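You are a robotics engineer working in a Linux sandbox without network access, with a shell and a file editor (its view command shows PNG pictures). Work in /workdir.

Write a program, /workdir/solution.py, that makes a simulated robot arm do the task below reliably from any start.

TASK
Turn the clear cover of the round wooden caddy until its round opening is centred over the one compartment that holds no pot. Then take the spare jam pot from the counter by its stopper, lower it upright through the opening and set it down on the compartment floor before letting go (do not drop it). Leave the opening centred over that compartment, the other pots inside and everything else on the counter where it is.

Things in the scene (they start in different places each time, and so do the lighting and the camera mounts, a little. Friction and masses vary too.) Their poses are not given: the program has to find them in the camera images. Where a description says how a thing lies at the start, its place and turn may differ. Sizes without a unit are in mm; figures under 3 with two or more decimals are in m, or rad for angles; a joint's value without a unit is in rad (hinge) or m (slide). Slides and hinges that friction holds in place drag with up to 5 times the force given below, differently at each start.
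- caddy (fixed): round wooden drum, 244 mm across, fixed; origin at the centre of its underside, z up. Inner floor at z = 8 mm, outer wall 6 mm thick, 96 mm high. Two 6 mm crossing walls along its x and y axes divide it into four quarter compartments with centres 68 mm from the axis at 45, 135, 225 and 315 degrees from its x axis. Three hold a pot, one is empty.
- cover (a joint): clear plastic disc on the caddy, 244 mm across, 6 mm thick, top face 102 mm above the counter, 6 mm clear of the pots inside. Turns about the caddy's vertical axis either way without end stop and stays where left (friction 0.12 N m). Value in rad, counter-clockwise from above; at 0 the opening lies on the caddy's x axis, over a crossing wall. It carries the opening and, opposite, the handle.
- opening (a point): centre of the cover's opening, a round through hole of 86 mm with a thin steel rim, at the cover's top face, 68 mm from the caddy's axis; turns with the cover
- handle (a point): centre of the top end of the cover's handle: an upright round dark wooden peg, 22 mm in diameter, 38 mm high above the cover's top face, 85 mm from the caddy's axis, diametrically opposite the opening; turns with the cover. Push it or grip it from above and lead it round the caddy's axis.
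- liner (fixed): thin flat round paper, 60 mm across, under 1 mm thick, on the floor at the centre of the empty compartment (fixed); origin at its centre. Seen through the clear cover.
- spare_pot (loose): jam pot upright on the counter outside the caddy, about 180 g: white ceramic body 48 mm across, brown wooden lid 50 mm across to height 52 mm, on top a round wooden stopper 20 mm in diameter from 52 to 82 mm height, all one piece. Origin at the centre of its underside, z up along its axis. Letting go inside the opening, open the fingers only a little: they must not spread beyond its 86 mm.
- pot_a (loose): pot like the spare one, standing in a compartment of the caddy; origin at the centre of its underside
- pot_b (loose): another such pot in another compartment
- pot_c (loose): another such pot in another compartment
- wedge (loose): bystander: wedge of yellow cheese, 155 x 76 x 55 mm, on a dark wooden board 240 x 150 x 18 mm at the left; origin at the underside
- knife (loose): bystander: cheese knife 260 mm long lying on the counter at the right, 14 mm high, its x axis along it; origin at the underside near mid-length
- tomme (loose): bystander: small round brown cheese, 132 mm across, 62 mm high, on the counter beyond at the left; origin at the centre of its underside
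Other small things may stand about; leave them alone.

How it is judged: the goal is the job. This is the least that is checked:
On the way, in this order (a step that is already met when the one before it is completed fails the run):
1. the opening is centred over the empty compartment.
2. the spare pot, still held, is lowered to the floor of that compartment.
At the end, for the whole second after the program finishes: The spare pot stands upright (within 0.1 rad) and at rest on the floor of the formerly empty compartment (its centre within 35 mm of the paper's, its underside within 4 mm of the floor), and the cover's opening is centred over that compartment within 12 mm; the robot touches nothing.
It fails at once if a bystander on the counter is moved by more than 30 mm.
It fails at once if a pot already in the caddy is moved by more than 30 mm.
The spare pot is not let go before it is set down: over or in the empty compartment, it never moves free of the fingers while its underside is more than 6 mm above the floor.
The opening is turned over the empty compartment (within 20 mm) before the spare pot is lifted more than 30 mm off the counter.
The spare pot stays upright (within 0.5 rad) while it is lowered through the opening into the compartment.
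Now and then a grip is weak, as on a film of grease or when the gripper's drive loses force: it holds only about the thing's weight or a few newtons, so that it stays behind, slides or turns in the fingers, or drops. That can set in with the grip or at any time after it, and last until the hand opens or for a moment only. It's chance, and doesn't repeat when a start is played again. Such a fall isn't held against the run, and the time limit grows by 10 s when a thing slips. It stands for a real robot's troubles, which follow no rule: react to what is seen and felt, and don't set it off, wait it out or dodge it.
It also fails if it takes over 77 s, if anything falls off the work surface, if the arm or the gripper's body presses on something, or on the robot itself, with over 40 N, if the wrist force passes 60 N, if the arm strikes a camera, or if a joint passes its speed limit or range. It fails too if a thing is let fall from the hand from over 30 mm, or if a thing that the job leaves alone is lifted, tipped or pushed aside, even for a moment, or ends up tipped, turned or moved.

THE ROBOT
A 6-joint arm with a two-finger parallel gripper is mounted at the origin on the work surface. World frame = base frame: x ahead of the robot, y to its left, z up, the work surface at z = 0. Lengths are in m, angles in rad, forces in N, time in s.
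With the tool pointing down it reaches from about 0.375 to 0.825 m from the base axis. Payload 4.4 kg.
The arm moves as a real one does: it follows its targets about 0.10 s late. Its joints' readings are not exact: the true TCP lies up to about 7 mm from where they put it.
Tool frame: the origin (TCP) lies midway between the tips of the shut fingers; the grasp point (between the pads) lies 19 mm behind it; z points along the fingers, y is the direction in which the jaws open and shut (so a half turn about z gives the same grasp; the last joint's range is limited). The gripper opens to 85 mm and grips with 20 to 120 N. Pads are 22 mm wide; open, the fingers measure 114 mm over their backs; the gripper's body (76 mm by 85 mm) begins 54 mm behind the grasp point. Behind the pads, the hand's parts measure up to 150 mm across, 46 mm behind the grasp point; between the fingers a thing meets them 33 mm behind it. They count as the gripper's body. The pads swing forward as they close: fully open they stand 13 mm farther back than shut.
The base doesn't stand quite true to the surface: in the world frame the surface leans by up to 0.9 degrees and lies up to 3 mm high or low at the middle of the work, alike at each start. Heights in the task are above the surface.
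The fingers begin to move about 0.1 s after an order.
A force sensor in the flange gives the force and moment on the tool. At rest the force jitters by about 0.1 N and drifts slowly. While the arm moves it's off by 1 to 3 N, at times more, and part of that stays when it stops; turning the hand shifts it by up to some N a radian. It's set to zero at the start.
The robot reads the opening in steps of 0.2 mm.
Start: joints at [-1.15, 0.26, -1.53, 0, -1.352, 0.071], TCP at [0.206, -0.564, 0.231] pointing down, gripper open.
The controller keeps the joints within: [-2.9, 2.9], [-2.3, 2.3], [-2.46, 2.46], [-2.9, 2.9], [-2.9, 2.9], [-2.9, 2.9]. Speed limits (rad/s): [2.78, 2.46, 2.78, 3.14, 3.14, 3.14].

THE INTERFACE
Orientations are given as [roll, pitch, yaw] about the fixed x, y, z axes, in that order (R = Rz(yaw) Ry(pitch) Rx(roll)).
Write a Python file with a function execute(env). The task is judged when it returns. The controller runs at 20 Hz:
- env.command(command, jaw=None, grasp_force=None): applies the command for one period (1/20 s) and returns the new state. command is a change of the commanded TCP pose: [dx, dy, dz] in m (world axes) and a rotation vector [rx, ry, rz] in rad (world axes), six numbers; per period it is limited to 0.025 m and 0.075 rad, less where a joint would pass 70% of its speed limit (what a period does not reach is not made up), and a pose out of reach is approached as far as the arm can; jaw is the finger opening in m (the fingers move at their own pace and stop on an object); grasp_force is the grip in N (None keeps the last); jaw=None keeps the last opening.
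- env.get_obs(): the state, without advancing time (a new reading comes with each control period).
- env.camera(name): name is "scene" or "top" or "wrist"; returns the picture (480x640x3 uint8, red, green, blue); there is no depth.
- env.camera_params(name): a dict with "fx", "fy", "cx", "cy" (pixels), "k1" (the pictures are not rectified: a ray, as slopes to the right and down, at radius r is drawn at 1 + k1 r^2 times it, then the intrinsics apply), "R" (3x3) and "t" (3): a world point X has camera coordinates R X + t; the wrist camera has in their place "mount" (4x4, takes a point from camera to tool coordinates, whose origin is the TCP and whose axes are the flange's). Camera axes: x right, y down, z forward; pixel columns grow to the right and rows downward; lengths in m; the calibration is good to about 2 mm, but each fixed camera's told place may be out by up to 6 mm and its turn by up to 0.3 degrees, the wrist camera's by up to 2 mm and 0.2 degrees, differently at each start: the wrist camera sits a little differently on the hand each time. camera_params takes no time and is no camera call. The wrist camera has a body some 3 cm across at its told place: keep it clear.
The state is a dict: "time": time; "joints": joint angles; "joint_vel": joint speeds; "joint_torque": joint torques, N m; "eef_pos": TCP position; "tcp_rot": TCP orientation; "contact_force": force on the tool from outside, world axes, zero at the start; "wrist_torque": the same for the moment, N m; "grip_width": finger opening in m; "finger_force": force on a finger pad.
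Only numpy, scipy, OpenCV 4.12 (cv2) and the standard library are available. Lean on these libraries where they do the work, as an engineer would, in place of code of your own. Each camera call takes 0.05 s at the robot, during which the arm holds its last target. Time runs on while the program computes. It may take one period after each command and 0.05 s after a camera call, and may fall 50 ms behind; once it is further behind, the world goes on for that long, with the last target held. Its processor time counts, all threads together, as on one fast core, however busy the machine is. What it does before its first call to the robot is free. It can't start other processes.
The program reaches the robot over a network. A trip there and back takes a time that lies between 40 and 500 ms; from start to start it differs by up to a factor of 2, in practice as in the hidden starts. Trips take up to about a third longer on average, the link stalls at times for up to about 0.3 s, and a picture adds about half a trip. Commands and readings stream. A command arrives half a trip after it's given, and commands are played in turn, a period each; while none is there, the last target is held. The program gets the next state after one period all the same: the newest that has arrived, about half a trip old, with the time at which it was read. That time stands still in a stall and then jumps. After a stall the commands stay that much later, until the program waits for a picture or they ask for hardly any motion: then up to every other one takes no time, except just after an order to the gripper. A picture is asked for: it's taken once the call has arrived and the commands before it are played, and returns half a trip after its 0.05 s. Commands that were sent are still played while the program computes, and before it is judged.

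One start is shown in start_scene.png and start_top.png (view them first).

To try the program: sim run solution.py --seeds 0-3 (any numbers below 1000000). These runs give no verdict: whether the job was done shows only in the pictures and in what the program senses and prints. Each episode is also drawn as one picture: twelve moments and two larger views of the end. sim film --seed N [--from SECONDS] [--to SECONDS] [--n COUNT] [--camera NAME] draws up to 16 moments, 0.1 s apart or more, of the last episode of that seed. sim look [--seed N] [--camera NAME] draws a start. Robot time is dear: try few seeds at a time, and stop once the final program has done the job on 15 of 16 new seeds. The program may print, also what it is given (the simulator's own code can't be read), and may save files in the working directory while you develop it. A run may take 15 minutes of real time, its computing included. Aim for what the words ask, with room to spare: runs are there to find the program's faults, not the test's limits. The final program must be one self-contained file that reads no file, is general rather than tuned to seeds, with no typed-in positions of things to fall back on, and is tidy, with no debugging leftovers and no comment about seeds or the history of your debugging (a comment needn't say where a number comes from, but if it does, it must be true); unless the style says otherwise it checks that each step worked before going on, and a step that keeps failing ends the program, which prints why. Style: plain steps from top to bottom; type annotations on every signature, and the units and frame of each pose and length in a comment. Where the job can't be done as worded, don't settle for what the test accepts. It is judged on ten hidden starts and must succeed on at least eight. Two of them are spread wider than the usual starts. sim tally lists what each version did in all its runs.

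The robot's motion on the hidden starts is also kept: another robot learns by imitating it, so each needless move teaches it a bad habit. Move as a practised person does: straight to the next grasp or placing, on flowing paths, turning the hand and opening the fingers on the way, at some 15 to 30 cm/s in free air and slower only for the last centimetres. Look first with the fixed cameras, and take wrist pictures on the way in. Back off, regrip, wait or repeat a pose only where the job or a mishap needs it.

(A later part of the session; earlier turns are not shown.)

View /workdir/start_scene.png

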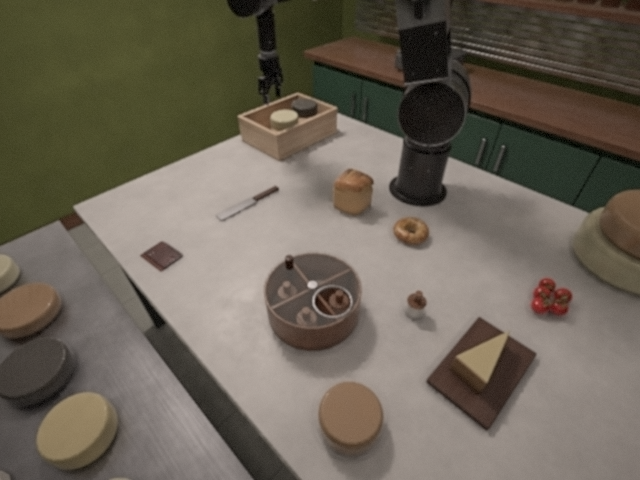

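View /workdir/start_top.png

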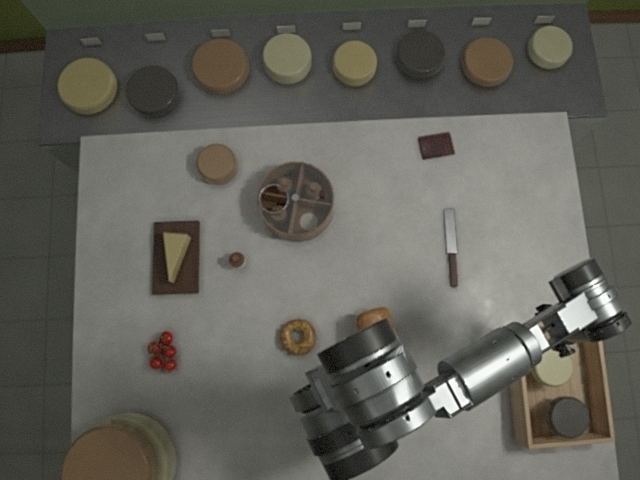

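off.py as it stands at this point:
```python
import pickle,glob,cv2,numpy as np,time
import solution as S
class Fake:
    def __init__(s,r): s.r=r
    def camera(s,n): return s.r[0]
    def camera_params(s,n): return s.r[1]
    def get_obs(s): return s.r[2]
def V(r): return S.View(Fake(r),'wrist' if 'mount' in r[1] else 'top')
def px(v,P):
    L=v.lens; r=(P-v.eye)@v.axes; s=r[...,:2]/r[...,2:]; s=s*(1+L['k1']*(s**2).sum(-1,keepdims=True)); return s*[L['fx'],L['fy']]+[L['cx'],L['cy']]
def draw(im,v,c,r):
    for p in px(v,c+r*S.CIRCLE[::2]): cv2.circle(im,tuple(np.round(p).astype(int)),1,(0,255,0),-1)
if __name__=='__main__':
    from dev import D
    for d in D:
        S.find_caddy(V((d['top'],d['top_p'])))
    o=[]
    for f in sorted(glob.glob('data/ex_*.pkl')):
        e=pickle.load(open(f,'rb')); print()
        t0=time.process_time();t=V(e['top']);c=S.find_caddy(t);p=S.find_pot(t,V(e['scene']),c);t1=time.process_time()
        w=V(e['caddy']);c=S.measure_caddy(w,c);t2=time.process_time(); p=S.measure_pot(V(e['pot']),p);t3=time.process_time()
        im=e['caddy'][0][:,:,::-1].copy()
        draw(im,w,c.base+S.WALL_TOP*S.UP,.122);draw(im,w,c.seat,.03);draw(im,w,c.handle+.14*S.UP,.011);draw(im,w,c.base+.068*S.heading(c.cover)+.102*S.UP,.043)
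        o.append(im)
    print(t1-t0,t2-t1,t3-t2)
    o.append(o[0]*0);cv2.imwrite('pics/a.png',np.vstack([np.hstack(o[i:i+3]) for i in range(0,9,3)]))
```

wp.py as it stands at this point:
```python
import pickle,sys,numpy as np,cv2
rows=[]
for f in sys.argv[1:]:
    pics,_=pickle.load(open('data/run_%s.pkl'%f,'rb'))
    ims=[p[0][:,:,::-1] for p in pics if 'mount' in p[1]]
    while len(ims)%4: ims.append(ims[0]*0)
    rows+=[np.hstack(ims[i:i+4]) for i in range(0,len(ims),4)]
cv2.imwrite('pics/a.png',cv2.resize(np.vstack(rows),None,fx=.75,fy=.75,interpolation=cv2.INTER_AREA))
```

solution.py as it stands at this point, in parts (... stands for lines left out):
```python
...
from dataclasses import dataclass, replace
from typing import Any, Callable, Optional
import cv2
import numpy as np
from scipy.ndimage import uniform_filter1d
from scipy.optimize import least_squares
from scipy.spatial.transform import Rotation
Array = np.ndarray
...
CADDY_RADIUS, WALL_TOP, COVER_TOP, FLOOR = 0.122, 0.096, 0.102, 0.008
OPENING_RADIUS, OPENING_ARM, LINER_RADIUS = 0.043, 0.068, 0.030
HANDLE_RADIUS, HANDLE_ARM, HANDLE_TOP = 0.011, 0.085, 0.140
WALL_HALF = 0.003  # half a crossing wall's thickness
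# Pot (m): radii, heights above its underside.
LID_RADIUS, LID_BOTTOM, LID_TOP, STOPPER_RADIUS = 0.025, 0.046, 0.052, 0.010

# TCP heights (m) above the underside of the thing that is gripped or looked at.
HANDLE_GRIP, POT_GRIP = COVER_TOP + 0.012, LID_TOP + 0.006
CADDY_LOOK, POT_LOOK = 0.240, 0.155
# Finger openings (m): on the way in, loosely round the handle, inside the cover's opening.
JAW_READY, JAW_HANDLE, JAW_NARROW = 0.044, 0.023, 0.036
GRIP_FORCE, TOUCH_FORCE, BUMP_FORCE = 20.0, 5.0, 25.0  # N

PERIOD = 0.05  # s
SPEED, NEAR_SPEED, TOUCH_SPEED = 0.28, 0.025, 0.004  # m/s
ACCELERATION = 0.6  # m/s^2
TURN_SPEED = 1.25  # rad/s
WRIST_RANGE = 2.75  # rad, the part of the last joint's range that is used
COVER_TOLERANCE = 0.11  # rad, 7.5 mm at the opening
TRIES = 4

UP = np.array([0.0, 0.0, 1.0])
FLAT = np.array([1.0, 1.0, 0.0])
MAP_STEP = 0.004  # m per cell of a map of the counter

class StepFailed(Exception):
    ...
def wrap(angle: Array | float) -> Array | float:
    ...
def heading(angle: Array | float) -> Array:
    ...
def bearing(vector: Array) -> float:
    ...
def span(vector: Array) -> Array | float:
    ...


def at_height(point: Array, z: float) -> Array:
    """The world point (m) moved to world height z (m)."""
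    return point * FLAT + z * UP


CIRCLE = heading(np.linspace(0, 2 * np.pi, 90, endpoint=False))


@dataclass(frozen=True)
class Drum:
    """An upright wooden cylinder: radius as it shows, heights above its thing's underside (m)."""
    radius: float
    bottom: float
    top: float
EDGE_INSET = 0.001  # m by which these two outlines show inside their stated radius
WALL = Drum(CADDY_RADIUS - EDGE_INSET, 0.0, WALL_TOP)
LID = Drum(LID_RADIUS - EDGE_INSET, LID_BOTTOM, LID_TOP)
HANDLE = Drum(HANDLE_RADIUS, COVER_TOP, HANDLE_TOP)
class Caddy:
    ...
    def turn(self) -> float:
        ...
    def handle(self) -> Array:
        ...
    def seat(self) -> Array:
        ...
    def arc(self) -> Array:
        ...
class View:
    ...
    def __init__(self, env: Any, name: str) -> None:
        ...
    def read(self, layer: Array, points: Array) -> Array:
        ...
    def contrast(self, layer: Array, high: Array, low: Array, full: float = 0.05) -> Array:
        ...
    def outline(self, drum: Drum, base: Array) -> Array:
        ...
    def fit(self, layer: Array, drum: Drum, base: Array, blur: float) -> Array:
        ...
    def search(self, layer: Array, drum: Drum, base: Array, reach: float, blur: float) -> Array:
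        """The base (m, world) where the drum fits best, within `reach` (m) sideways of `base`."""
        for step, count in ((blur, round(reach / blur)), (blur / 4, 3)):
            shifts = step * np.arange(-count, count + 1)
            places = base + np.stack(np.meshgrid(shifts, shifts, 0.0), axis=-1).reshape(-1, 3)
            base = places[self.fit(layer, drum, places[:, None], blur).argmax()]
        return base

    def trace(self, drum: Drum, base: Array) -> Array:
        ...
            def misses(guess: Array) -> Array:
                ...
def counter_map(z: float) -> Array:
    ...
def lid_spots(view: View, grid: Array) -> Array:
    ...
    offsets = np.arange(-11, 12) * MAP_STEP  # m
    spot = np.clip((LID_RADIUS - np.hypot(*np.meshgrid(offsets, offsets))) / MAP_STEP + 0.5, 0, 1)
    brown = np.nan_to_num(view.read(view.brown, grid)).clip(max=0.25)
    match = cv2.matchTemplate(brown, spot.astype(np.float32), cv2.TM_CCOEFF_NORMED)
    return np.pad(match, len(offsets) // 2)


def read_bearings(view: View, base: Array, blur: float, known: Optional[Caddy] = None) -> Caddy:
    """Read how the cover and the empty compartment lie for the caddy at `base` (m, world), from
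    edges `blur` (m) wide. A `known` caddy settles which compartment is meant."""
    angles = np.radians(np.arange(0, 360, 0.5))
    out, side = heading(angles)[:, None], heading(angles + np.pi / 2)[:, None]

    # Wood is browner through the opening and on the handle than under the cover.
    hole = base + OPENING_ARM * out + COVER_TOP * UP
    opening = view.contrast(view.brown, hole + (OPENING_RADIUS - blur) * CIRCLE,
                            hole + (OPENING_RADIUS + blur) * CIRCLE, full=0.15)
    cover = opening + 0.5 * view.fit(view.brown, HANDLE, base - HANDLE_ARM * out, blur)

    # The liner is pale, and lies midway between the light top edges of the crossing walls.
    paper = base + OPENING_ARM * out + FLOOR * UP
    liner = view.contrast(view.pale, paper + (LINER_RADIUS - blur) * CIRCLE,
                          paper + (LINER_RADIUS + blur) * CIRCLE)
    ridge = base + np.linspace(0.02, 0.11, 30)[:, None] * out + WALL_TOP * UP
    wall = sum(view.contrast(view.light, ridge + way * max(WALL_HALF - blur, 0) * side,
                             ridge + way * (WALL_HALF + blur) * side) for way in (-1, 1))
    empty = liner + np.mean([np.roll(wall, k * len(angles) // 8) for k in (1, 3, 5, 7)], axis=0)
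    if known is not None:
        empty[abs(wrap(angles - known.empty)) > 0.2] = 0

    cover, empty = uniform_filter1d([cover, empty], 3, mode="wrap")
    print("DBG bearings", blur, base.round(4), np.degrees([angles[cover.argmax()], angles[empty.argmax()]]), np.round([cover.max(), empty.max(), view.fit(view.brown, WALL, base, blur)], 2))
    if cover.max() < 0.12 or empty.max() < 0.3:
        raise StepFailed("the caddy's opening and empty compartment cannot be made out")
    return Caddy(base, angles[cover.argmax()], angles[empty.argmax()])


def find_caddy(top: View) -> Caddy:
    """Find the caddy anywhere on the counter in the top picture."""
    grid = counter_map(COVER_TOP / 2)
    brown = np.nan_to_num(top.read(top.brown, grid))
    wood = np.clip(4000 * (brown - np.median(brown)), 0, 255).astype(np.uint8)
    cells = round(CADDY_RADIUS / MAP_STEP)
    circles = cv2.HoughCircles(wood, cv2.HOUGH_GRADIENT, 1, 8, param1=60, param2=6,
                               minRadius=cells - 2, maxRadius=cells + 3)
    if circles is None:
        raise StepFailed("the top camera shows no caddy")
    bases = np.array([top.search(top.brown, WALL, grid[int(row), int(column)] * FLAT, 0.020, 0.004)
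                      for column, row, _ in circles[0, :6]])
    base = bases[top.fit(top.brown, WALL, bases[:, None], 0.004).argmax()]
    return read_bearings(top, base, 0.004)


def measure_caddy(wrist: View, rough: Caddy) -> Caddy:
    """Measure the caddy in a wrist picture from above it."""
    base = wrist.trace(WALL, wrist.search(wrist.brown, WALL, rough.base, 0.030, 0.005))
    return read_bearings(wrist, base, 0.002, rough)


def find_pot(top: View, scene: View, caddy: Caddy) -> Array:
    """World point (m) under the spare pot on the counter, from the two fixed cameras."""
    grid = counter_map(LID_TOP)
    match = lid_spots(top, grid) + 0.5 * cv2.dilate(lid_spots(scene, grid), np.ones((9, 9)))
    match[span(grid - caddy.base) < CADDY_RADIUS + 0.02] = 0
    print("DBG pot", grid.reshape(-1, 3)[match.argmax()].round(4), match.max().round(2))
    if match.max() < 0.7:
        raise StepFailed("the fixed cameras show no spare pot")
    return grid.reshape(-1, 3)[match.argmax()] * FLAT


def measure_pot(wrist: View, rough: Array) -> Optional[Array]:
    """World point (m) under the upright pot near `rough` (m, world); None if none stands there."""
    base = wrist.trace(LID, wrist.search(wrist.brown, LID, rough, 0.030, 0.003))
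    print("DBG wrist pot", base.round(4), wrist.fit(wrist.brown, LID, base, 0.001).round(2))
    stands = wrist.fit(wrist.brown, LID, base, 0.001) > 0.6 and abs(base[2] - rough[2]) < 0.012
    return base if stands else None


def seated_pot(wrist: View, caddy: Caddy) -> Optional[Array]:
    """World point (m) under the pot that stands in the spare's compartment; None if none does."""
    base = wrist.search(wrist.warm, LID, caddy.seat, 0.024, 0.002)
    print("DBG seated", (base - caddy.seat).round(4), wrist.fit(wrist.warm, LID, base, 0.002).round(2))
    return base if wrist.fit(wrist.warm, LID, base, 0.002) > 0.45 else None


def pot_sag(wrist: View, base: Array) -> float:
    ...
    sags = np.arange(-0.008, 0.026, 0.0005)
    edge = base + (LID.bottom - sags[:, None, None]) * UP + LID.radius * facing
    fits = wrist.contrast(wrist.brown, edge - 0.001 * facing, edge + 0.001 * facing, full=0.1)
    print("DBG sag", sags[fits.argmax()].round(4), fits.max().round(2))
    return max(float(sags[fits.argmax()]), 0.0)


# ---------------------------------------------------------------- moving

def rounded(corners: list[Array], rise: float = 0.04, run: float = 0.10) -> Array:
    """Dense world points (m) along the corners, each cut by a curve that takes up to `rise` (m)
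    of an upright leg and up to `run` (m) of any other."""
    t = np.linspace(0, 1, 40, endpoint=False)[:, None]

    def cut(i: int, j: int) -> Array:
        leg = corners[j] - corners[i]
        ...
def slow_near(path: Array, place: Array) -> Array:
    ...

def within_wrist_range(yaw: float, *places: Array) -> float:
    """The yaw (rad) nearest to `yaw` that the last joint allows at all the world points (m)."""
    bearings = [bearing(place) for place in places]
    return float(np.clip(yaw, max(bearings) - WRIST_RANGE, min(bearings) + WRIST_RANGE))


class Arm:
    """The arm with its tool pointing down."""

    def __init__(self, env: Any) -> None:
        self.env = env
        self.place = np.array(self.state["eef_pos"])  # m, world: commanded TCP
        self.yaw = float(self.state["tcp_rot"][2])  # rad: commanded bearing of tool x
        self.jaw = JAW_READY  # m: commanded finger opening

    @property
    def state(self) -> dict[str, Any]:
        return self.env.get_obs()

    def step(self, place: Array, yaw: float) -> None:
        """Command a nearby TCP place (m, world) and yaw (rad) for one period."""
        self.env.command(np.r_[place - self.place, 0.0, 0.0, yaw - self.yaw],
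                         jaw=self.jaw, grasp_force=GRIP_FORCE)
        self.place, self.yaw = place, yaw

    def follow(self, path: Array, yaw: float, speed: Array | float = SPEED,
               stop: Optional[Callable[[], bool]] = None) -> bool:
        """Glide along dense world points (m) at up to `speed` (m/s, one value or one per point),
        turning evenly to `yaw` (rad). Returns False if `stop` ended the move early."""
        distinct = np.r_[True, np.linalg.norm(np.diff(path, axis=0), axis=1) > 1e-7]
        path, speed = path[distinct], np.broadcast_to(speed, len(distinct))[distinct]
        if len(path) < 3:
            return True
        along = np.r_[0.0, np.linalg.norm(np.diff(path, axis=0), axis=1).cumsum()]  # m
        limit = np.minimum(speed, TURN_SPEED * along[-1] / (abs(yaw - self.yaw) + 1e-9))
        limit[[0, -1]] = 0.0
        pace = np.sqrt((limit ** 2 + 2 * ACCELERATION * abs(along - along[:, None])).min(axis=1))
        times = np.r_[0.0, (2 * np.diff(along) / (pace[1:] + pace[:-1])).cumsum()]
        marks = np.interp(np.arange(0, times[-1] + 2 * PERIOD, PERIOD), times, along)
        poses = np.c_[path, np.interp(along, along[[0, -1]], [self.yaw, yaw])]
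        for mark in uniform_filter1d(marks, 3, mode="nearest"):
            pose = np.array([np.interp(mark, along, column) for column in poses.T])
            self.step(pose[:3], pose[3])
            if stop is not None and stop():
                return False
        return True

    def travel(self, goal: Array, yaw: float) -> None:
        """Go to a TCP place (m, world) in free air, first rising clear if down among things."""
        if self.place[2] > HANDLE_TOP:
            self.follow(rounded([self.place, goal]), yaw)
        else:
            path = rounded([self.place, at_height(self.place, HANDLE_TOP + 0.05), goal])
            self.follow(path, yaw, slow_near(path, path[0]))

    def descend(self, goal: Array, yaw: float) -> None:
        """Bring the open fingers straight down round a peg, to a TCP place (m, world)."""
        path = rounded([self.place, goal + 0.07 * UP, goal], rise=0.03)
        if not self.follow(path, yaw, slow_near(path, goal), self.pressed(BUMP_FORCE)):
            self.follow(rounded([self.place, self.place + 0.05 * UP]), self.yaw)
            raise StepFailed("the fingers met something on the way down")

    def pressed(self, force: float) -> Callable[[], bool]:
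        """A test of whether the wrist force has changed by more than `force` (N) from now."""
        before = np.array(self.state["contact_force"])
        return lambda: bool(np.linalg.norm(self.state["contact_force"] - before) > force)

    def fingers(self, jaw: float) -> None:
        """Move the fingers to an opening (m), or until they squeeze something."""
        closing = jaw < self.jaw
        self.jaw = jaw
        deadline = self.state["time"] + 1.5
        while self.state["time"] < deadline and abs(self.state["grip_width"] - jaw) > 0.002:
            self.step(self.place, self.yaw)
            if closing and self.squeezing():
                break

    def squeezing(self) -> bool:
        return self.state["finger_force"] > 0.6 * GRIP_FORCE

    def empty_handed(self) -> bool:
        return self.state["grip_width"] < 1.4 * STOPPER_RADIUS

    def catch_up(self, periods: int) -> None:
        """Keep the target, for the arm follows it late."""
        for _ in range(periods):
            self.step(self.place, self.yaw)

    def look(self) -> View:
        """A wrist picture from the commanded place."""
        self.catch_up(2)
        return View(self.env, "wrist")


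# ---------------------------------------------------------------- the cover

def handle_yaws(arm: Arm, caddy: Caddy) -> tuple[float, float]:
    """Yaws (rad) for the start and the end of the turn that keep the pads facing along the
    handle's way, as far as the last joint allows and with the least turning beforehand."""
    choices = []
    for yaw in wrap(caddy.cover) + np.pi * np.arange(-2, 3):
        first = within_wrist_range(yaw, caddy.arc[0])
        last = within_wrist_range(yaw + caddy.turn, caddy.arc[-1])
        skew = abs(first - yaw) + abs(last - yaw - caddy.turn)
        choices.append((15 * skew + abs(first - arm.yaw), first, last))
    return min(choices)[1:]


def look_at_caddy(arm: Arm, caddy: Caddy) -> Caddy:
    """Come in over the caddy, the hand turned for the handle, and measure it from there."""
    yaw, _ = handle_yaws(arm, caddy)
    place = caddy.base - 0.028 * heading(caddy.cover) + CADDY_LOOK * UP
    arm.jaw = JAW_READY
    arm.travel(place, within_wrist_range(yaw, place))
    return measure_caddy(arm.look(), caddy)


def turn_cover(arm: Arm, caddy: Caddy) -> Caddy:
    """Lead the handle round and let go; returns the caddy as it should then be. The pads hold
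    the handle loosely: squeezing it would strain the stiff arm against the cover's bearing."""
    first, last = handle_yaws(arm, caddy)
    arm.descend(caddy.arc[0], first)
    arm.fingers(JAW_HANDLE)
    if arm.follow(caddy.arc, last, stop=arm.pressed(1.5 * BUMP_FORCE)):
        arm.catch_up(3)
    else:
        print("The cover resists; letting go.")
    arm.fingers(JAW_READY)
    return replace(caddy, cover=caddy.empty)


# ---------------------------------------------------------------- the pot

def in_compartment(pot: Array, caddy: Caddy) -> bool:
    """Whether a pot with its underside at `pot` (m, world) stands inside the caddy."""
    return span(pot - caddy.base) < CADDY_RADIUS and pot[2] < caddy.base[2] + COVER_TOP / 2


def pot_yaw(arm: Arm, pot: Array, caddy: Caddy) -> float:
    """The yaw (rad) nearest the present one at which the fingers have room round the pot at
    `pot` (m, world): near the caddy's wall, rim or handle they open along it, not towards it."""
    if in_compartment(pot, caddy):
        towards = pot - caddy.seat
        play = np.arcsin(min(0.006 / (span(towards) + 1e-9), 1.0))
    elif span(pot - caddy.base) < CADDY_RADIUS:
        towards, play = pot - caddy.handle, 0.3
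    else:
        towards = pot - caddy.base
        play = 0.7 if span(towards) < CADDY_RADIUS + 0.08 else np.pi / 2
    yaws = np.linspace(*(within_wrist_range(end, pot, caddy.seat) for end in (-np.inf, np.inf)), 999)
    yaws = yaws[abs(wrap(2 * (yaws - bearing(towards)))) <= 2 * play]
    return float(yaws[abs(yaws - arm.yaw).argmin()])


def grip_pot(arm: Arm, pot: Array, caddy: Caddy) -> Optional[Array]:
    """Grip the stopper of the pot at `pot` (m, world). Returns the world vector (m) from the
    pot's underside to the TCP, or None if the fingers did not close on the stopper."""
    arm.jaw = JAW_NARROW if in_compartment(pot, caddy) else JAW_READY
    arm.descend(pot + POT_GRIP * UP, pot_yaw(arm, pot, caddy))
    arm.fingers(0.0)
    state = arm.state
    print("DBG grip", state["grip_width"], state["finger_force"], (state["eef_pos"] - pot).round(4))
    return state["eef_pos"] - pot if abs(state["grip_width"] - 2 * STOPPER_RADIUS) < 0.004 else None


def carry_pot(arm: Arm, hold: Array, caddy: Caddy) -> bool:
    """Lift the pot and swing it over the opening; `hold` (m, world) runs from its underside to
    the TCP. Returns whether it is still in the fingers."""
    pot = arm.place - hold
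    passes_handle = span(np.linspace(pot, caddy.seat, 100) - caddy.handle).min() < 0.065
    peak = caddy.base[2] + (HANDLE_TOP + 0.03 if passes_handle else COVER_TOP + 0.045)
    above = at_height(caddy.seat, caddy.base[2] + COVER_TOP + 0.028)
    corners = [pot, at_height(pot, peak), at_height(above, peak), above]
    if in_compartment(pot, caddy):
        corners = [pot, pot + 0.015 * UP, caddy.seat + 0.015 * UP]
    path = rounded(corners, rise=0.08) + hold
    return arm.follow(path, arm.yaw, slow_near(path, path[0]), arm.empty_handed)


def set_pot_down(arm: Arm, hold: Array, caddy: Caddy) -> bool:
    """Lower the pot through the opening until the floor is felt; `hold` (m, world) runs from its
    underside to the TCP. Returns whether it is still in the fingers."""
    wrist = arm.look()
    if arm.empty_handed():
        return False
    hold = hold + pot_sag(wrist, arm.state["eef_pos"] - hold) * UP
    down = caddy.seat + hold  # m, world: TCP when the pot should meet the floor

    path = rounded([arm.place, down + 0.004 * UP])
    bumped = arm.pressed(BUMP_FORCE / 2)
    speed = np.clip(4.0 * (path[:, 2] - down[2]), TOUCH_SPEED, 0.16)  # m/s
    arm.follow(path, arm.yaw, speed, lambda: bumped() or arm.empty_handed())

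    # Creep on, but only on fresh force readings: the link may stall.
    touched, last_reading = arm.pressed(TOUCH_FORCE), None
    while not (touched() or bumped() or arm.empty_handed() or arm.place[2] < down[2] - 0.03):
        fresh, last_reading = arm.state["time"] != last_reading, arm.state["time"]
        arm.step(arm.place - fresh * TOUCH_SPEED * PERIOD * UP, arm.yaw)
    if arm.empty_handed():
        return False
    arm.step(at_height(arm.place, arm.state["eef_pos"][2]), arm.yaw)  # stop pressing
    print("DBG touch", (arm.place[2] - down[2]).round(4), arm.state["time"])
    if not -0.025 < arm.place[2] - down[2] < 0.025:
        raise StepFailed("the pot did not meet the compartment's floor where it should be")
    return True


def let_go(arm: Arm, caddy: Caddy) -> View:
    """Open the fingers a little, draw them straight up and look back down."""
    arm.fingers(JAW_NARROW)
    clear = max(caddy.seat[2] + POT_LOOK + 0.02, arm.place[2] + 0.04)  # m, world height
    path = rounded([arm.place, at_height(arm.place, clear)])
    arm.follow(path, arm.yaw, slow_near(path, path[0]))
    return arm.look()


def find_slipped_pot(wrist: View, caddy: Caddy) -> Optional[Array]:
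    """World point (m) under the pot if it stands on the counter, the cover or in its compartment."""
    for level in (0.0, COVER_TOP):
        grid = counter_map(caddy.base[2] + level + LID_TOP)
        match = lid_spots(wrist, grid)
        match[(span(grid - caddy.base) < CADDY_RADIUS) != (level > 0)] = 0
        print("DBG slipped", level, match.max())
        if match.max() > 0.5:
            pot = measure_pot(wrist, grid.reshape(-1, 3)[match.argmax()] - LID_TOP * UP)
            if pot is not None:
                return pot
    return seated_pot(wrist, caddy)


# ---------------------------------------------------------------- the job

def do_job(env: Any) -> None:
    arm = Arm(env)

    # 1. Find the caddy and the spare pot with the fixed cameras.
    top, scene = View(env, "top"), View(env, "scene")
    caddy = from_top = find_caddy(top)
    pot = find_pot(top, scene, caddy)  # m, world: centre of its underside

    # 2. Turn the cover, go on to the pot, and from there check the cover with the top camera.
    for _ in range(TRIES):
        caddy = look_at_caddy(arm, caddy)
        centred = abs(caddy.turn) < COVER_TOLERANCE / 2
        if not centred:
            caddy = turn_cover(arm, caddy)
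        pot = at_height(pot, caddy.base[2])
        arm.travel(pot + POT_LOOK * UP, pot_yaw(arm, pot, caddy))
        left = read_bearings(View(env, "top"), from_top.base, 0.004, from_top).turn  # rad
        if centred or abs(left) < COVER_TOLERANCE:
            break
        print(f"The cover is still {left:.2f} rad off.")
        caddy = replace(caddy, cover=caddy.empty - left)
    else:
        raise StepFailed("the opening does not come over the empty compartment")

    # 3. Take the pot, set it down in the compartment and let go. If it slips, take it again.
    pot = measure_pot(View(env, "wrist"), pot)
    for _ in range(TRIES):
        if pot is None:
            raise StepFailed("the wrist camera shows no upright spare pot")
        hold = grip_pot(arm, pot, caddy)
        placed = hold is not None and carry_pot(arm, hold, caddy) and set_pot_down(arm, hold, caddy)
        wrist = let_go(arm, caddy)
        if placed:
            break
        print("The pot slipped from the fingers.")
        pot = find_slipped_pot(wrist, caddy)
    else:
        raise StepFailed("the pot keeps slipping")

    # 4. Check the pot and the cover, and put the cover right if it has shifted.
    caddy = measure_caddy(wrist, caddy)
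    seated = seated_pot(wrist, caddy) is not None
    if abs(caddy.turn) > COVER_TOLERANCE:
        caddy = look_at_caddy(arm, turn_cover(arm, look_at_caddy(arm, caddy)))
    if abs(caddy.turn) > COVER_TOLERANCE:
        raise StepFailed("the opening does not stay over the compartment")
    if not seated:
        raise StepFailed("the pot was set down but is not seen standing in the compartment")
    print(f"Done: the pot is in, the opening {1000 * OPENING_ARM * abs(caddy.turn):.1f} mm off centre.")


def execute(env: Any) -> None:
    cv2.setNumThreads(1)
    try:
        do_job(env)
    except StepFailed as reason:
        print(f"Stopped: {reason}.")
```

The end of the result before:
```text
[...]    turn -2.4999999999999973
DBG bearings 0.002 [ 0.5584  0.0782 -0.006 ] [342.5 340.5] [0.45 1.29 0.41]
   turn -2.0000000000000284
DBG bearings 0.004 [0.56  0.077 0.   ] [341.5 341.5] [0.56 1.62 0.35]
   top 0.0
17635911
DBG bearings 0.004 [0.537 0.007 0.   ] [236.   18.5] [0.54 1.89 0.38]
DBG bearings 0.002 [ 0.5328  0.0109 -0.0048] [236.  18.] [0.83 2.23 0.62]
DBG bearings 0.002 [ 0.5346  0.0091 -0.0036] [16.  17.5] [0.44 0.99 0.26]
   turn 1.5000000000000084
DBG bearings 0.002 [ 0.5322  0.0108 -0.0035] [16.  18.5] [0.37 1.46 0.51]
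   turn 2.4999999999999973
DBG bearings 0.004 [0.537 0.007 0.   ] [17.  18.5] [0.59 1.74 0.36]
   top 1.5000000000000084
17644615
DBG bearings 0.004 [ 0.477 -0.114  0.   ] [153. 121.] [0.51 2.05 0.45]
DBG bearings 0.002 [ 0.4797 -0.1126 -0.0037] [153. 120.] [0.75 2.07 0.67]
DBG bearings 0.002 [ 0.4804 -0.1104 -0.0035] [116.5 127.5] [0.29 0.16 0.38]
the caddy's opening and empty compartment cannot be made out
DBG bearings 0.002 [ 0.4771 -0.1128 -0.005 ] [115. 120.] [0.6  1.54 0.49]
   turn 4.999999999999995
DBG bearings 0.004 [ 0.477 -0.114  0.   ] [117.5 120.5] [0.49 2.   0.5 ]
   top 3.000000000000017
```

```bash
cd /workdir; cp solution.py v2.py; python3 - <<'E'
s=open('solution.py').read()
def between(a,b,new):
    global s
    i=s.index(a); j=s.index(b,i) if b else len(s)
    s=s[:i]+new+s[j:]
def rep(a,b):
    global s
    assert a in s,a
    s=s.replace(a,b)
between("def read_bearings","def find_caddy",'''def read_cover(view: View, base: Array, blur: float) -> Optional[float]:
    """Bearing (rad) of the opening of the caddy at `base` (m, world), from edges `blur` (m) wide:
    wood is browner through the opening and on the handle than under the cover."""
    out = heading(BEARINGS)[:, None]
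    hole = base + OPENING_ARM * out + COVER_TOP * UP
    opening = view.contrast(view.brown, hole + (OPENING_RADIUS - blur) * CIRCLE,
                            hole + (OPENING_RADIUS + blur) * CIRCLE, full=0.15)
    handle = view.fit(view.brown, HANDLE, base - HANDLE_ARM * out, blur)
    fits = uniform_filter1d(opening + 0.5 * handle, 3, mode="wrap")
    print("DBG cover", base.round(4), np.degrees(BEARINGS[fits.argmax()]).round(1), fits.max().round(2))
    return float(BEARINGS[fits.argmax()]) if fits.max() > 0.12 else None


def read_empty(view: View, base: Array, blur: float) -> Optional[float]:
    """Bearing (rad) of the empty compartment of the caddy at `base` (m, world), from edges `blur`
    (m) wide: the pale liner lies midway between the light top edges of the crossing walls."""
    out, side = heading(BEARINGS)[:, None], heading(BEARINGS + np.pi / 2)[:, None]
    paper = base + OPENING_ARM * out + FLOOR * UP
    liner = view.contrast(view.pale, paper + (LINER_RADIUS - blur) * CIRCLE,
                          paper + (LINER_RADIUS + blur) * CIRCLE)
    ridge = base + np.linspace(0.02, 0.11, 30)[:, None] * out + WALL_TOP * UP
    wall = sum(view.contrast(view.light, ridge + way * max(WALL_HALF - blur, 0) * side,
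                             ridge + way * (WALL_HALF + blur) * side) for way in (-1, 1))
    walls = np.mean([np.roll(wall, k * len(BEARINGS) // 8) for k in (1, 3, 5, 7)], axis=0)
    fits = uniform_filter1d(liner + walls, 3, mode="wrap")
    print("DBG empty", np.degrees(BEARINGS[fits.argmax()]).round(1), fits.max().round(2))
    return float(BEARINGS[fits.argmax()]) if fits.max() > 0.6 else None


''')
rep("    return read_bearings(top, base, 0.004)\n",'''    cover, empty = read_cover(top, base, 0.004), read_empty(top, base, 0.004)
    if cover is None or empty is None:
        raise StepFailed("the top camera does not show the opening and the empty compartment")
    return Caddy(base, cover, empty)
''')
between("def measure_caddy","def find_pot",'''def measure_cover(wrist: View, known: Caddy) -> Optional[Caddy]:
    """The caddy with its place and its cover's turn read anew; None if the cover does not show."""
    base = wrist.trace(WALL, wrist.search(wrist.brown, WALL, known.base, 0.030, 0.005))
    cover = read_cover(wrist, base, 0.002)
    return None if cover is None else Caddy(base, cover, known.empty)


def measure_caddy(wrist: View, known: Caddy) -> Caddy:
    """Measure the caddy in a wrist picture from above it."""
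    caddy = measure_cover(wrist, known)
    if caddy is None:
        raise StepFailed("the wrist camera does not show the cover's opening")
    empty = read_empty(wrist, caddy.base, 0.002)
    agrees = empty is not None and abs(wrap(empty - known.empty)) < 0.1
    return replace(caddy, empty=empty) if agrees else caddy


''')
rep("and abs(base[2] - rough[2]) < 0.012","and abs(base[2] - rough[2]) < 0.024")
rep("CIRCLE = heading(np.linspace(0, 2 * np.pi, 90, endpoint=False))\n","CIRCLE = heading(np.linspace(0, 2 * np.pi, 90, endpoint=False))\nBEARINGS = np.linspace(0, 2 * np.pi, 720, endpoint=False)  # rad\n")
rep("COVER_TOLERANCE = 0.11  # rad, 7.5 mm at the opening","COVER_TRIM, COVER_TOLERANCE = 0.05, 0.11  # rad: 3.4 and 7.5 mm at the opening")
rep("GRIP_FORCE, TOUCH_FORCE, BUMP_FORCE = 20.0, 5.0, 25.0  # N","GRIP_FORCE, FIRM_FORCE, TOUCH_FORCE, BUMP_FORCE = 20.0, 40.0, 5.0, 25.0  # N")
rep("# Finger openings","LYING_GRIP = 0.069  # m along a toppled pot's axis from its underside to where it is gripped\n# Finger openings")
rep("\n\n# ---------------------------------------------------------------- moving",'''

def wood_spots(wrist: View, caddy: Caddy, height: float) -> Array:
    """World points (n, 3; m) at which small wooden things show, taken to be `height` (m) above
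    the counter or the cover."""
    spots = []
    for level in (0.0, COVER_TOP):
        grid = counter_map(caddy.base[2] + level + height)
        brown = np.nan_to_num(wrist.read(wrist.brown, grid))
        small = cv2.morphologyEx(brown, cv2.MORPH_TOPHAT, np.ones((17, 17))) > 0.05
        spots.append(grid[small & ((span(grid - caddy.base) < CADDY_RADIUS) == (level > 0))])
    return np.vstack(spots)


def standing_pot(wrist: View, caddy: Caddy) -> Optional[Array]:
    """World point (m) under the pot if it is seen upright on the counter or the cover."""
    bases = wood_spots(wrist, caddy, LID_TOP) - LID_TOP * UP
    if len(bases) == 0:
        return None
    return measure_pot(wrist, bases[wrist.fit(wrist.brown, LID, bases[:, None], 0.003).argmax()])


def lying_pot(wrist: View, caddy: Caddy) -> Optional[tuple[Array, float]]:
    """If the pot is seen on its side: the point (m, world) at which to grip its stopper and the
    bearing (rad) in which the stopper points."""
    # Points on and beside the wood (m; from the grip point: along the axis, across it, up).
    ring = [(0.024 * np.sin(a), 0.024 * np.cos(a)) for a in np.linspace(-1.1, 1.1, 9)]
    sides = [(along, way) for along in (0.0, 0.004, 0.008, 0.011) for way in (-1, 1)]
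    wood = np.array([(-0.020, *point) for point in ring] + [(a, 0.008 * w, 0) for a, w in sides]
                    + [(0.012, across, 0) for across in (-0.005, 0, 0.005)])
    bare = np.array([(-0.028, *point) for point in ring] + [(a, 0.013 * w, 0) for a, w in sides]
                    + [(0.019, across, 0) for across in (-0.005, 0, 0.005)])

    places, angles = wood_spots(wrist, caddy, LID_RADIUS), BEARINGS[::20]
    if len(places) == 0:
        return None
    for _ in range(2):
        frames = Rotation.from_rotvec(angles[:, None] * UP).as_matrix()
        fits = np.array([wrist.contrast(wrist.brown, places[:, None] + wood @ frame.T,
                                        places[:, None] + bare @ frame.T, full=0.08)
                         for frame in frames])
        i, j = np.unravel_index(fits.argmax(), fits.shape)
        stopper, points = places[j], float(angles[i])
        places, angles = level_grid(stopper, 0.001, 5), points + np.linspace(-0.2, 0.2, 21)
    print("DBG lying", stopper.round(4), round(points, 2), fits.max().round(2))
    return (stopper, points) if fits.max() > 0.6 else None


# ---------------------------------------------------------------- moving''')
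rep('''            shifts = step * np.arange(-count, count + 1)
            places = base + np.stack(np.meshgrid(shifts, shifts, 0.0), axis=-1).reshape(-1, 3)
''','''            places = level_grid(base, step, count)
''')
rep("CIRCLE = heading(",'''def level_grid(centre: Array, step: float, count: int) -> Array:
    """World points (n, 3; m) up to `count` steps (m) to each side of `centre` (m, world)."""
    shifts = step * np.arange(-count, count + 1)
    return centre + np.stack(np.meshgrid(shifts, shifts, 0.0), axis=-1).reshape(-1, 3)


CIRCLE = heading(''')
between("class Arm:",None,'''class Arm:
    """The arm, with its tool pointing down unless it is tilted."""

    def __init__(self, env: Any) -> None:
        self.env = env
        self.place = np.array(self.state["eef_pos"])  # m, world: commanded TCP
        self.yaw = float(self.state["tcp_rot"][2])  # rad: commanded bearing of tool x
        self.tilt = 0.0  # rad: commanded pitch
        self.jaw = JAW_READY  # m: commanded finger opening
        self.force = GRIP_FORCE  # N: commanded grip

    @property
    def state(self) -> dict[str, Any]:
        return self.env.get_obs()

    def squeezing(self) -> bool:
        return self.state["finger_force"] > 0.7 * self.force

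    def empty_handed(self) -> bool:
        return self.state["grip_width"] < 1.4 * STOPPER_RADIUS

    def pressed(self, force: float) -> Callable[[], bool]:
        """A test of whether the wrist force has changed by more than `force` (N) from now."""
        before = np.array(self.state["contact_force"])
        return lambda: bool(np.linalg.norm(self.state["contact_force"] - before) > force)

    def step(self, place: Array, yaw: float, tilt: float) -> None:
        """Command a nearby TCP place (m, world), yaw and tilt (rad) for one period."""
        now, then = Rotation.from_euler("yz", [[self.tilt, self.yaw], [tilt, yaw]])
        self.env.command(np.r_[place - self.place, (then * now.inv()).as_rotvec()],
                         jaw=self.jaw, grasp_force=self.force)
        self.place, self.yaw, self.tilt = place, yaw, tilt

    def tick(self, rise: float = 0.0) -> None:
        """Keep the target for one period, or raise it by `rise` (m)."""
        self.step(self.place + rise * UP, self.yaw, self.tilt)

    def follow(self, path: Array, yaw: float, speed: Array | float = SPEED,
               stop: Optional[Callable[[], bool]] = None, tilt: float = 0.0) -> bool:
        """Glide along dense world points (m) at up to `speed` (m/s, one value or one per point),
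        turning evenly to `yaw` and `tilt` (rad). Returns False if `stop` ended the move early."""
        distinct = np.r_[True, np.linalg.norm(np.diff(path, axis=0), axis=1) > 1e-7]
        path, speed = path[distinct], np.broadcast_to(speed, len(distinct))[distinct]
        if len(path) < 3:
            return True
        along = np.r_[0.0, np.linalg.norm(np.diff(path, axis=0), axis=1).cumsum()]  # m
        turn = np.array([yaw - self.yaw, tilt - self.tilt])
        poses = np.c_[path, [self.yaw, self.tilt] + np.outer(along / along[-1], turn)]
        turning_time = np.linalg.norm(turn / [TURN_SPEED, TILT_SPEED]) + 1e-9
        limit = np.minimum(speed, along[-1] / turning_time)
        limit[[0, -1]] = 0.0
        pace = np.sqrt((limit ** 2 + 2 * ACCELERATION * abs(along - along[:, None])).min(axis=1))
        times = np.r_[0.0, (2 * np.diff(along) / (pace[1:] + pace[:-1])).cumsum()]
        marks = np.interp(np.arange(0, times[-1] + 2 * PERIOD, PERIOD), times, along)
        for mark in uniform_filter1d(marks, 3, mode="nearest"):
            pose = np.array([np.interp(mark, along, column) for column in poses.T])
            self.step(pose[:3], *pose[3:])
            if stop is not None and stop():
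                return False
        return True

    def travel(self, goal: Array, yaw: float) -> None:
        """Go to a TCP place (m, world) and yaw (rad), first rising clear if down among things."""
        yaw = within_wrist_range(yaw, goal)
        if self.place[2] > HANDLE_TOP:
            self.follow(rounded([self.place, goal]), yaw)
        else:
            path = rounded([self.place, at_height(self.place, HANDLE_TOP + 0.05), goal])
            self.follow(path, yaw, slow_near(path, path[0]))

    def descend(self, goal: Array, yaw: float) -> None:
        """Bring the open fingers down from above to a TCP place (m, world) and yaw (rad)."""
        path = rounded([self.place, goal + 0.07 * UP, goal], rise=0.03)
        if not self.follow(path, yaw, slow_near(path, goal), self.pressed(BUMP_FORCE)):
            self.follow(rounded([self.place, self.place + 0.05 * UP]), self.yaw)
            raise StepFailed("the fingers met something on the way down")

    def set_down(self, goal: Array) -> bool:
        """Lower the held pot until it is felt to touch, which is expected with the TCP at `goal`
        (m, world). Returns whether it is still in the fingers."""
        path = rounded([self.place, goal + 0.004 * UP])
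        speed = np.clip(4.0 * (path[:, 2] - goal[2]), TOUCH_SPEED, 0.16)  # m/s
        bumped = self.pressed(BUMP_FORCE / 2)
        self.follow(path, self.yaw, speed, lambda: bumped() or self.empty_handed(), self.tilt)

        # Creep on, but only on fresh force readings: the link may stall.
        touched, last_reading = self.pressed(TOUCH_FORCE), None
        while not (touched() or bumped() or self.empty_handed() or self.place[2] < goal[2] - 0.04):
            fresh, last_reading = self.state["time"] != last_reading, self.state["time"]
            self.tick(-TOUCH_SPEED * PERIOD if fresh else 0.0)
        self.tick(min(self.state["eef_pos"][2] - self.place[2], 0.02))  # stop pressing
        print("DBG touch", (self.place[2] - goal[2]).round(4), self.state["time"])
        if self.empty_handed():
            return False
        if abs(self.place[2] - goal[2]) > 0.035:
            raise StepFailed("the pot did not touch down where it should")
        return True

    def fingers(self, jaw: float) -> None:
        """Move the fingers to an opening (m), or until they close on something."""
        closing, contacts = jaw < self.jaw, 0
        self.jaw = jaw
        deadline = self.state["time"] + 1.5
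        while self.state["time"] < deadline and abs(self.state["grip_width"] - jaw) > 0.002:
            self.tick()
            contacts += self.state["finger_force"] > 1.0
            if closing and (self.squeezing() or contacts > 4):
                break

    def look(self) -> View:
        """A wrist picture, once the arm has caught up with its target."""
        self.tick()
        self.tick()
        return View(self.env, "wrist")


# ---------------------------------------------------------------- the cover

def handle_yaws(arm: Arm, caddy: Caddy) -> tuple[float, float]:
    """Yaws (rad) for the start and the end of the turn that keep the pads facing along the
    handle's way, as far as the last joint allows and with the least turning beforehand."""
    choices = []
    for yaw in wrap(caddy.cover) + np.pi * np.arange(-2, 3):
        first = within_wrist_range(yaw, caddy.arc[0])
        last = within_wrist_range(yaw + caddy.turn, caddy.arc[-1])
        skew = abs(first - yaw) + abs(last - yaw - caddy.turn)
        choices.append((15 * skew + abs(first - arm.yaw), first, last))
    return min(choices)[1:]


def look_at_caddy(arm: Arm, caddy: Caddy) -> Caddy:
    """Come in over the caddy, the hand turned for the handle, and measure it from there."""
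    arm.jaw = JAW_READY
    yaw, _ = handle_yaws(arm, caddy)
    arm.travel(caddy.base - 0.028 * heading(caddy.cover) + CADDY_LOOK * UP, yaw)
    return measure_caddy(arm.look(), caddy)


def lead_handle(arm: Arm, caddy: Caddy) -> bool:
    """Lead the handle round and let go; returns whether it was seen to arrive. The pads hold it
    loosely: squeezing it would strain the stiff arm against the cover's bearing."""
    first, last = handle_yaws(arm, caddy)
    arm.descend(caddy.arc[0], first)
    arm.fingers(JAW_HANDLE)
    free = arm.follow(caddy.arc, last, stop=arm.pressed(1.5 * BUMP_FORCE))
    seen = measure_cover(arm.look(), caddy) if free else None
    arrived = seen is not None and abs(seen.turn) < 2 * COVER_TOLERANCE
    print("DBG arrived", seen and np.degrees(seen.turn).round(1))
    if arrived and abs(seen.turn) > COVER_TRIM:
        arm.follow(Caddy(caddy.base, caddy.empty, caddy.empty + seen.turn).arc, last)
        arm.tick()
        arm.tick()
    arm.fingers(JAW_READY)
    return arrived


def centre_opening(arm: Arm, caddy: Caddy) -> Caddy:
    """Turn the opening over the spare pot's compartment; returns the caddy as it then is."""
    for _ in range(TRIES):
        caddy = look_at_caddy(arm, caddy)
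        if abs(caddy.turn) < COVER_TRIM or lead_handle(arm, caddy):
            return replace(caddy, cover=caddy.empty)
        print("The handle did not arrive.")
    raise StepFailed("the opening does not come over the empty compartment")


# ---------------------------------------------------------------- the pot

def in_compartment(pot: Array, caddy: Caddy) -> bool:
    """Whether a pot with its underside at `pot` (m, world) is inside the caddy."""
    return span(pot - caddy.base) < CADDY_RADIUS and pot[2] < caddy.base[2] + COVER_TOP / 2


def pot_yaw(arm: Arm, pot: Array, caddy: Caddy) -> float:
    """The yaw (rad) nearest the present one at which the fingers have room round the pot at
    `pot` (m, world): near the caddy's wall, rim or handle they open along it, not towards it."""
    if in_compartment(pot, caddy):
        towards = pot - caddy.seat
        play = np.arcsin(min(0.006 / (span(towards) + 1e-9), 1.0))
    elif span(pot - caddy.base) < CADDY_RADIUS:
        towards, play = pot - caddy.handle, 0.3
    else:
        towards = pot - caddy.base
        play = np.interp(span(towards) - CADDY_RADIUS, [0.025, 0.075, 0.085], [0.1, 0.7, np.pi / 2])
    lowest, highest = (within_wrist_range(end, pot, caddy.seat) for end in (-np.inf, np.inf))
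    yaws = np.linspace(lowest, highest, 1000)
    yaws = yaws[abs(wrap(2 * (yaws - bearing(towards)))) <= 2 * play]
    return float(yaws[abs(yaws - arm.yaw).argmin()])


def carry_path(pot: Array, caddy: Caddy) -> Array:
    """World points (m) for the pot's underside, from `pot` to above its seat."""
    if in_compartment(pot, caddy):
        return rounded([pot, pot + 0.015 * UP, caddy.seat + 0.015 * UP])
    passes_handle = span(np.linspace(pot, caddy.seat, 100) - caddy.handle).min() < 0.065
    peak = caddy.base[2] + (HANDLE_TOP + 0.03 if passes_handle else COVER_TOP + 0.045)
    above = at_height(caddy.seat, caddy.base[2] + COVER_TOP + 0.028)
    return rounded([pot, at_height(pot, peak), at_height(above, peak), above], rise=0.08)


def fetch_pot(arm: Arm, pot: Array, caddy: Caddy) -> Optional[Array]:
    """Grip the stopper of the pot at `pot` (m, world) and swing it over its seat. Returns the
    world vector (m) from the pot's underside to the TCP, or None if the pot was lost."""
    arm.jaw = JAW_NARROW if in_compartment(pot, caddy) else JAW_READY
    path = carry_path(pot, caddy) + POT_GRIP * UP
    arm.descend(path[0], pot_yaw(arm, pot, caddy))

    def failing() -> bool:
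        just_off_the_ground = arm.place[2] < path[0, 2] + 0.012
        return arm.empty_handed() or (just_off_the_ground and not arm.squeezing())

    for _ in range(TRIES):
        arm.fingers(0.0)
        hold = arm.state["eef_pos"] - pot
        if arm.follow(path, arm.yaw, slow_near(path, path[0]), failing):
            return hold
        if arm.empty_handed():
            return None
        print("The grip is weak; gripping again.")
        arm.follow(rounded([arm.place, path[0]]), arm.yaw, NEAR_SPEED)
        arm.fingers(JAW_NARROW)
    raise StepFailed("the fingers do not get a firm grip on the stopper")


def lower_pot(arm: Arm, hold: Array, caddy: Caddy) -> bool:
    """Check the opening and how the pot hangs, then set it on its seat; `hold` (m, world) runs
    from its underside to the TCP. Returns whether it is still in the fingers."""
    if not in_compartment(arm.place - hold, caddy):
        wrist = arm.look()
        if arm.empty_handed():
            return False
        seen = measure_cover(wrist, caddy)
        if seen is None or abs(seen.turn) > 2 * COVER_TOLERANCE:
            raise StepFailed("the opening is no longer seen over the empty compartment")
        hold = hold + pot_sag(wrist, arm.state["eef_pos"] - hold) * UP
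    return arm.set_down(caddy.seat + hold)


def let_go(arm: Arm, caddy: Caddy) -> View:
    """Open the fingers a little, draw them straight up and look back down."""
    arm.fingers(JAW_NARROW)
    clear = max(caddy.seat[2] + POT_LOOK + 0.02, arm.place[2] + 0.04)  # m, world height
    path = rounded([arm.place, at_height(arm.place, clear)])
    arm.follow(path, arm.yaw, slow_near(path, path[0]))
    return arm.look()


# ---------------------------------------------------------------- after a slip

def stand_pot_up(arm: Arm, stopper: Array, points: float, caddy: Caddy) -> None:
    """Stand the toppled pot on the cover, where the tilted hand is clear of all other things.
    Its stopper lies at `stopper` (m, world) and points along the bearing `points` (rad)."""
    # Grip the stopper from above, after a closer look.
    yaw = bearing(stopper) + wrap(2 * (points - bearing(stopper))) / 2
    high = caddy.base[2] + CADDY_LOOK  # m, world height
    arm.jaw = JAW_READY
    arm.travel(at_height(stopper, max(stopper[2] + 0.1, HANDLE_TOP + 0.03)), yaw)
    seen = lying_pot(arm.look(), caddy)
    if seen is None or span(seen[0] - stopper) > 0.012:
        return  # it is still rolling
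    stopper, points = seen
    if 0 < span(stopper - caddy.base) - CADDY_RADIUS < 0.06 or span(stopper - caddy.handle) < 0.05:
        raise StepFailed("the pot has toppled too close to the caddy's wall or handle to be gripped")
    arm.descend(stopper - 0.011 * UP, yaw + wrap(2 * (points - yaw)) / 2)
    arm.force = FIRM_FORCE
    arm.fingers(0.0)

    # Choose a spot beside the opening and a side for the hand, both away from the handle.
    choices = [(caddy.base + OPENING_ARM * heading(caddy.cover + beside) + COVER_TOP * UP,
                bearing(caddy.base) + side)
               for beside in (-1.8, 1.8) for side in (-np.pi / 2, np.pi / 2)]
    spot, side = max(choices, key=lambda c: span(c[0] + 0.1 * heading(c[1]) - caddy.handle))
    tilt, yaw = 1.3, side
    if np.cos(points - arm.yaw) > 0:
        tilt, yaw = -tilt, 2 * bearing(caddy.base) - side

    # Tilt until the pot hangs nearly upright, set it on its edge and let it settle.
    tcp_height = LYING_GRIP * np.sin(abs(tilt)) + (LID_RADIUS - 0.011) * np.cos(tilt)  # m
    goal = spot - 0.02 * heading(side) + tcp_height * UP
    path = rounded([arm.place, at_height(arm.place, high), at_height(goal, high)])
    if (arm.follow(path, yaw, slow_near(path, path[0]), arm.empty_handed)
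            and arm.follow(rounded([arm.place, goal + 0.03 * UP]), yaw, tilt=tilt)):
        arm.set_down(goal)
    arm.force = GRIP_FORCE
    arm.fingers(JAW_READY)
    arm.follow(rounded([arm.place, arm.place + 0.04 * UP]), arm.yaw, tilt=arm.tilt)
    arm.follow(rounded([arm.place, at_height(arm.place, high + 0.03)]), arm.yaw)


def recover_pot(arm: Arm, wrist: View, caddy: Caddy) -> Array:
    """Find the pot after a slip, standing it up if need be. Returns the world point (m) under it."""
    for _ in range(2 * TRIES):
        if (pot := standing_pot(wrist, caddy)) is not None:
            if span(pot - arm.place) < 0.03 and arm.place[2] > pot[2] + POT_LOOK - 0.01:
                return pot
            arm.travel(pot + (POT_LOOK + 0.02) * UP, pot_yaw(arm, pot, caddy))
        elif (lying := lying_pot(wrist, caddy)) is not None:
            stand_pot_up(arm, *lying, caddy)
        elif (pot := seated_pot(wrist, caddy)) is not None:
            return pot
        elif arm.place[2] < 0.35:
            arm.travel(at_height(arm.place, 0.4), arm.yaw)
        else:
            break
        wrist = arm.look()
    raise StepFailed("the slipped pot is not found in a state in which it can be taken")


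# ---------------------------------------------------------------- the job

def do_job(env: Any) -> None:
    arm = Arm(env)

    # 1. Find the caddy and the spare pot with the fixed cameras.
    top, scene = View(env, "top"), View(env, "scene")
    caddy = find_caddy(top)
    pot = find_pot(top, scene, caddy)  # m, world: centre of its underside

    # 2. Turn the opening over the empty compartment.
    caddy = centre_opening(arm, caddy)

    # 3. Go on to the pot and measure it on the way in.
    pot = at_height(pot, caddy.base[2])
    arm.travel(pot + POT_LOOK * UP, pot_yaw(arm, pot, caddy))
    pot = measure_pot(arm.look(), pot)
    if pot is None:
        raise StepFailed("the wrist camera shows no pot where the fixed cameras saw one")

    # 4. Take the pot, set it down in the compartment and let go. If it slips, take it again.
    for _ in range(TRIES):
        hold = fetch_pot(arm, pot, caddy)
        placed = hold is not None and lower_pot(arm, hold, caddy)
        wrist = let_go(arm, caddy)
        if placed:
            break
        print("The pot slipped from the fingers.")
        pot = recover_pot(arm, wrist, caddy)
    else:
        raise StepFailed("the pot keeps slipping")

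    # 5. Check the cover, putting it right if it has shifted, and the pot.
    caddy = measure_caddy(wrist, caddy)
    seated = seated_pot(wrist, caddy) is not None
    if abs(caddy.turn) > COVER_TOLERANCE:
        caddy = look_at_caddy(arm, centre_opening(arm, caddy))
    if abs(caddy.turn) > COVER_TOLERANCE:
        raise StepFailed("the opening does not stay over the compartment")
    if not seated:
        raise StepFailed("the pot was set down but is not seen standing in the compartment")
    print(f"Done: pot set down, opening {1000 * OPENING_ARM * abs(caddy.turn):.1f} mm off centre.")


def execute(env: Any) -> None:
    cv2.setNumThreads(1)
    try:
        do_job(env)
    except StepFailed as reason:
        print(f"Stopped: {reason}.")
''')
rep("TURN_SPEED = 1.25  # rad/s","TURN_SPEED, TILT_SPEED = 1.25, 0.7  # rad/s")
rep("base, 0.002) > 0.45","base, 0.002) > 0.55")
open('solution.py','w').write(s)
E
cat > t9.py <<'E'
from off import *
from solution import *
np.set_printoptions(suppress=True)
for f in (17636695,17652380,17635911,17644615):
    e,log=pickle.load(open('data/run_%s.pkl'%f,'rb')); print(f); c=find_caddy(V(e[0])); m=measure_caddy(V(e[2]),c)
    w=V(e[7]); t=time.time(); print(standing_pot(w,m),lying_pot(w,m),time.time()-t)
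E
python3 t9.py | grep -v -E "cover|empty"
```

```text
17636695
DBG wrist pot [ 0.2017  0.1098 -0.0236] 0.34
DBG lying [0.403  0.03   0.0208] 4.52 0.87
None (array([0.403     , 0.03      , 0.02080404]), 4.517856055185257) 0.12439537048339844
17652380
DBG wrist pot [ 0.3992  0.3985 -0.0034] 0.88
DBG lying [0.239  0.531  0.0187] 2.64 0.62
[ 0.39923629  0.39853309 -0.00340499] (array([0.239     , 0.531     , 0.01873503]), 2.6379938779914944) 0.17340826988220215
17635911
DBG wrist pot [0.6315 0.006  0.0845] 0.25
DBG lying [0.565  0.235  0.0202] 1.48 0.85
None (array([0.565    , 0.235    , 0.0202414]), 1.4762634015954637) 0.20256304740905762
17644615
DBG wrist pot [ 0.4531  0.0351 -0.004 ] 0.73
DBG lying [0.279  0.128  0.0213] 0.97 0.64
[ 0.45306496  0.03507971 -0.00402156] (array([0.279     , 0.128     , 0.02129928]), 0.9671975511965976) 0.26587724685668945
```

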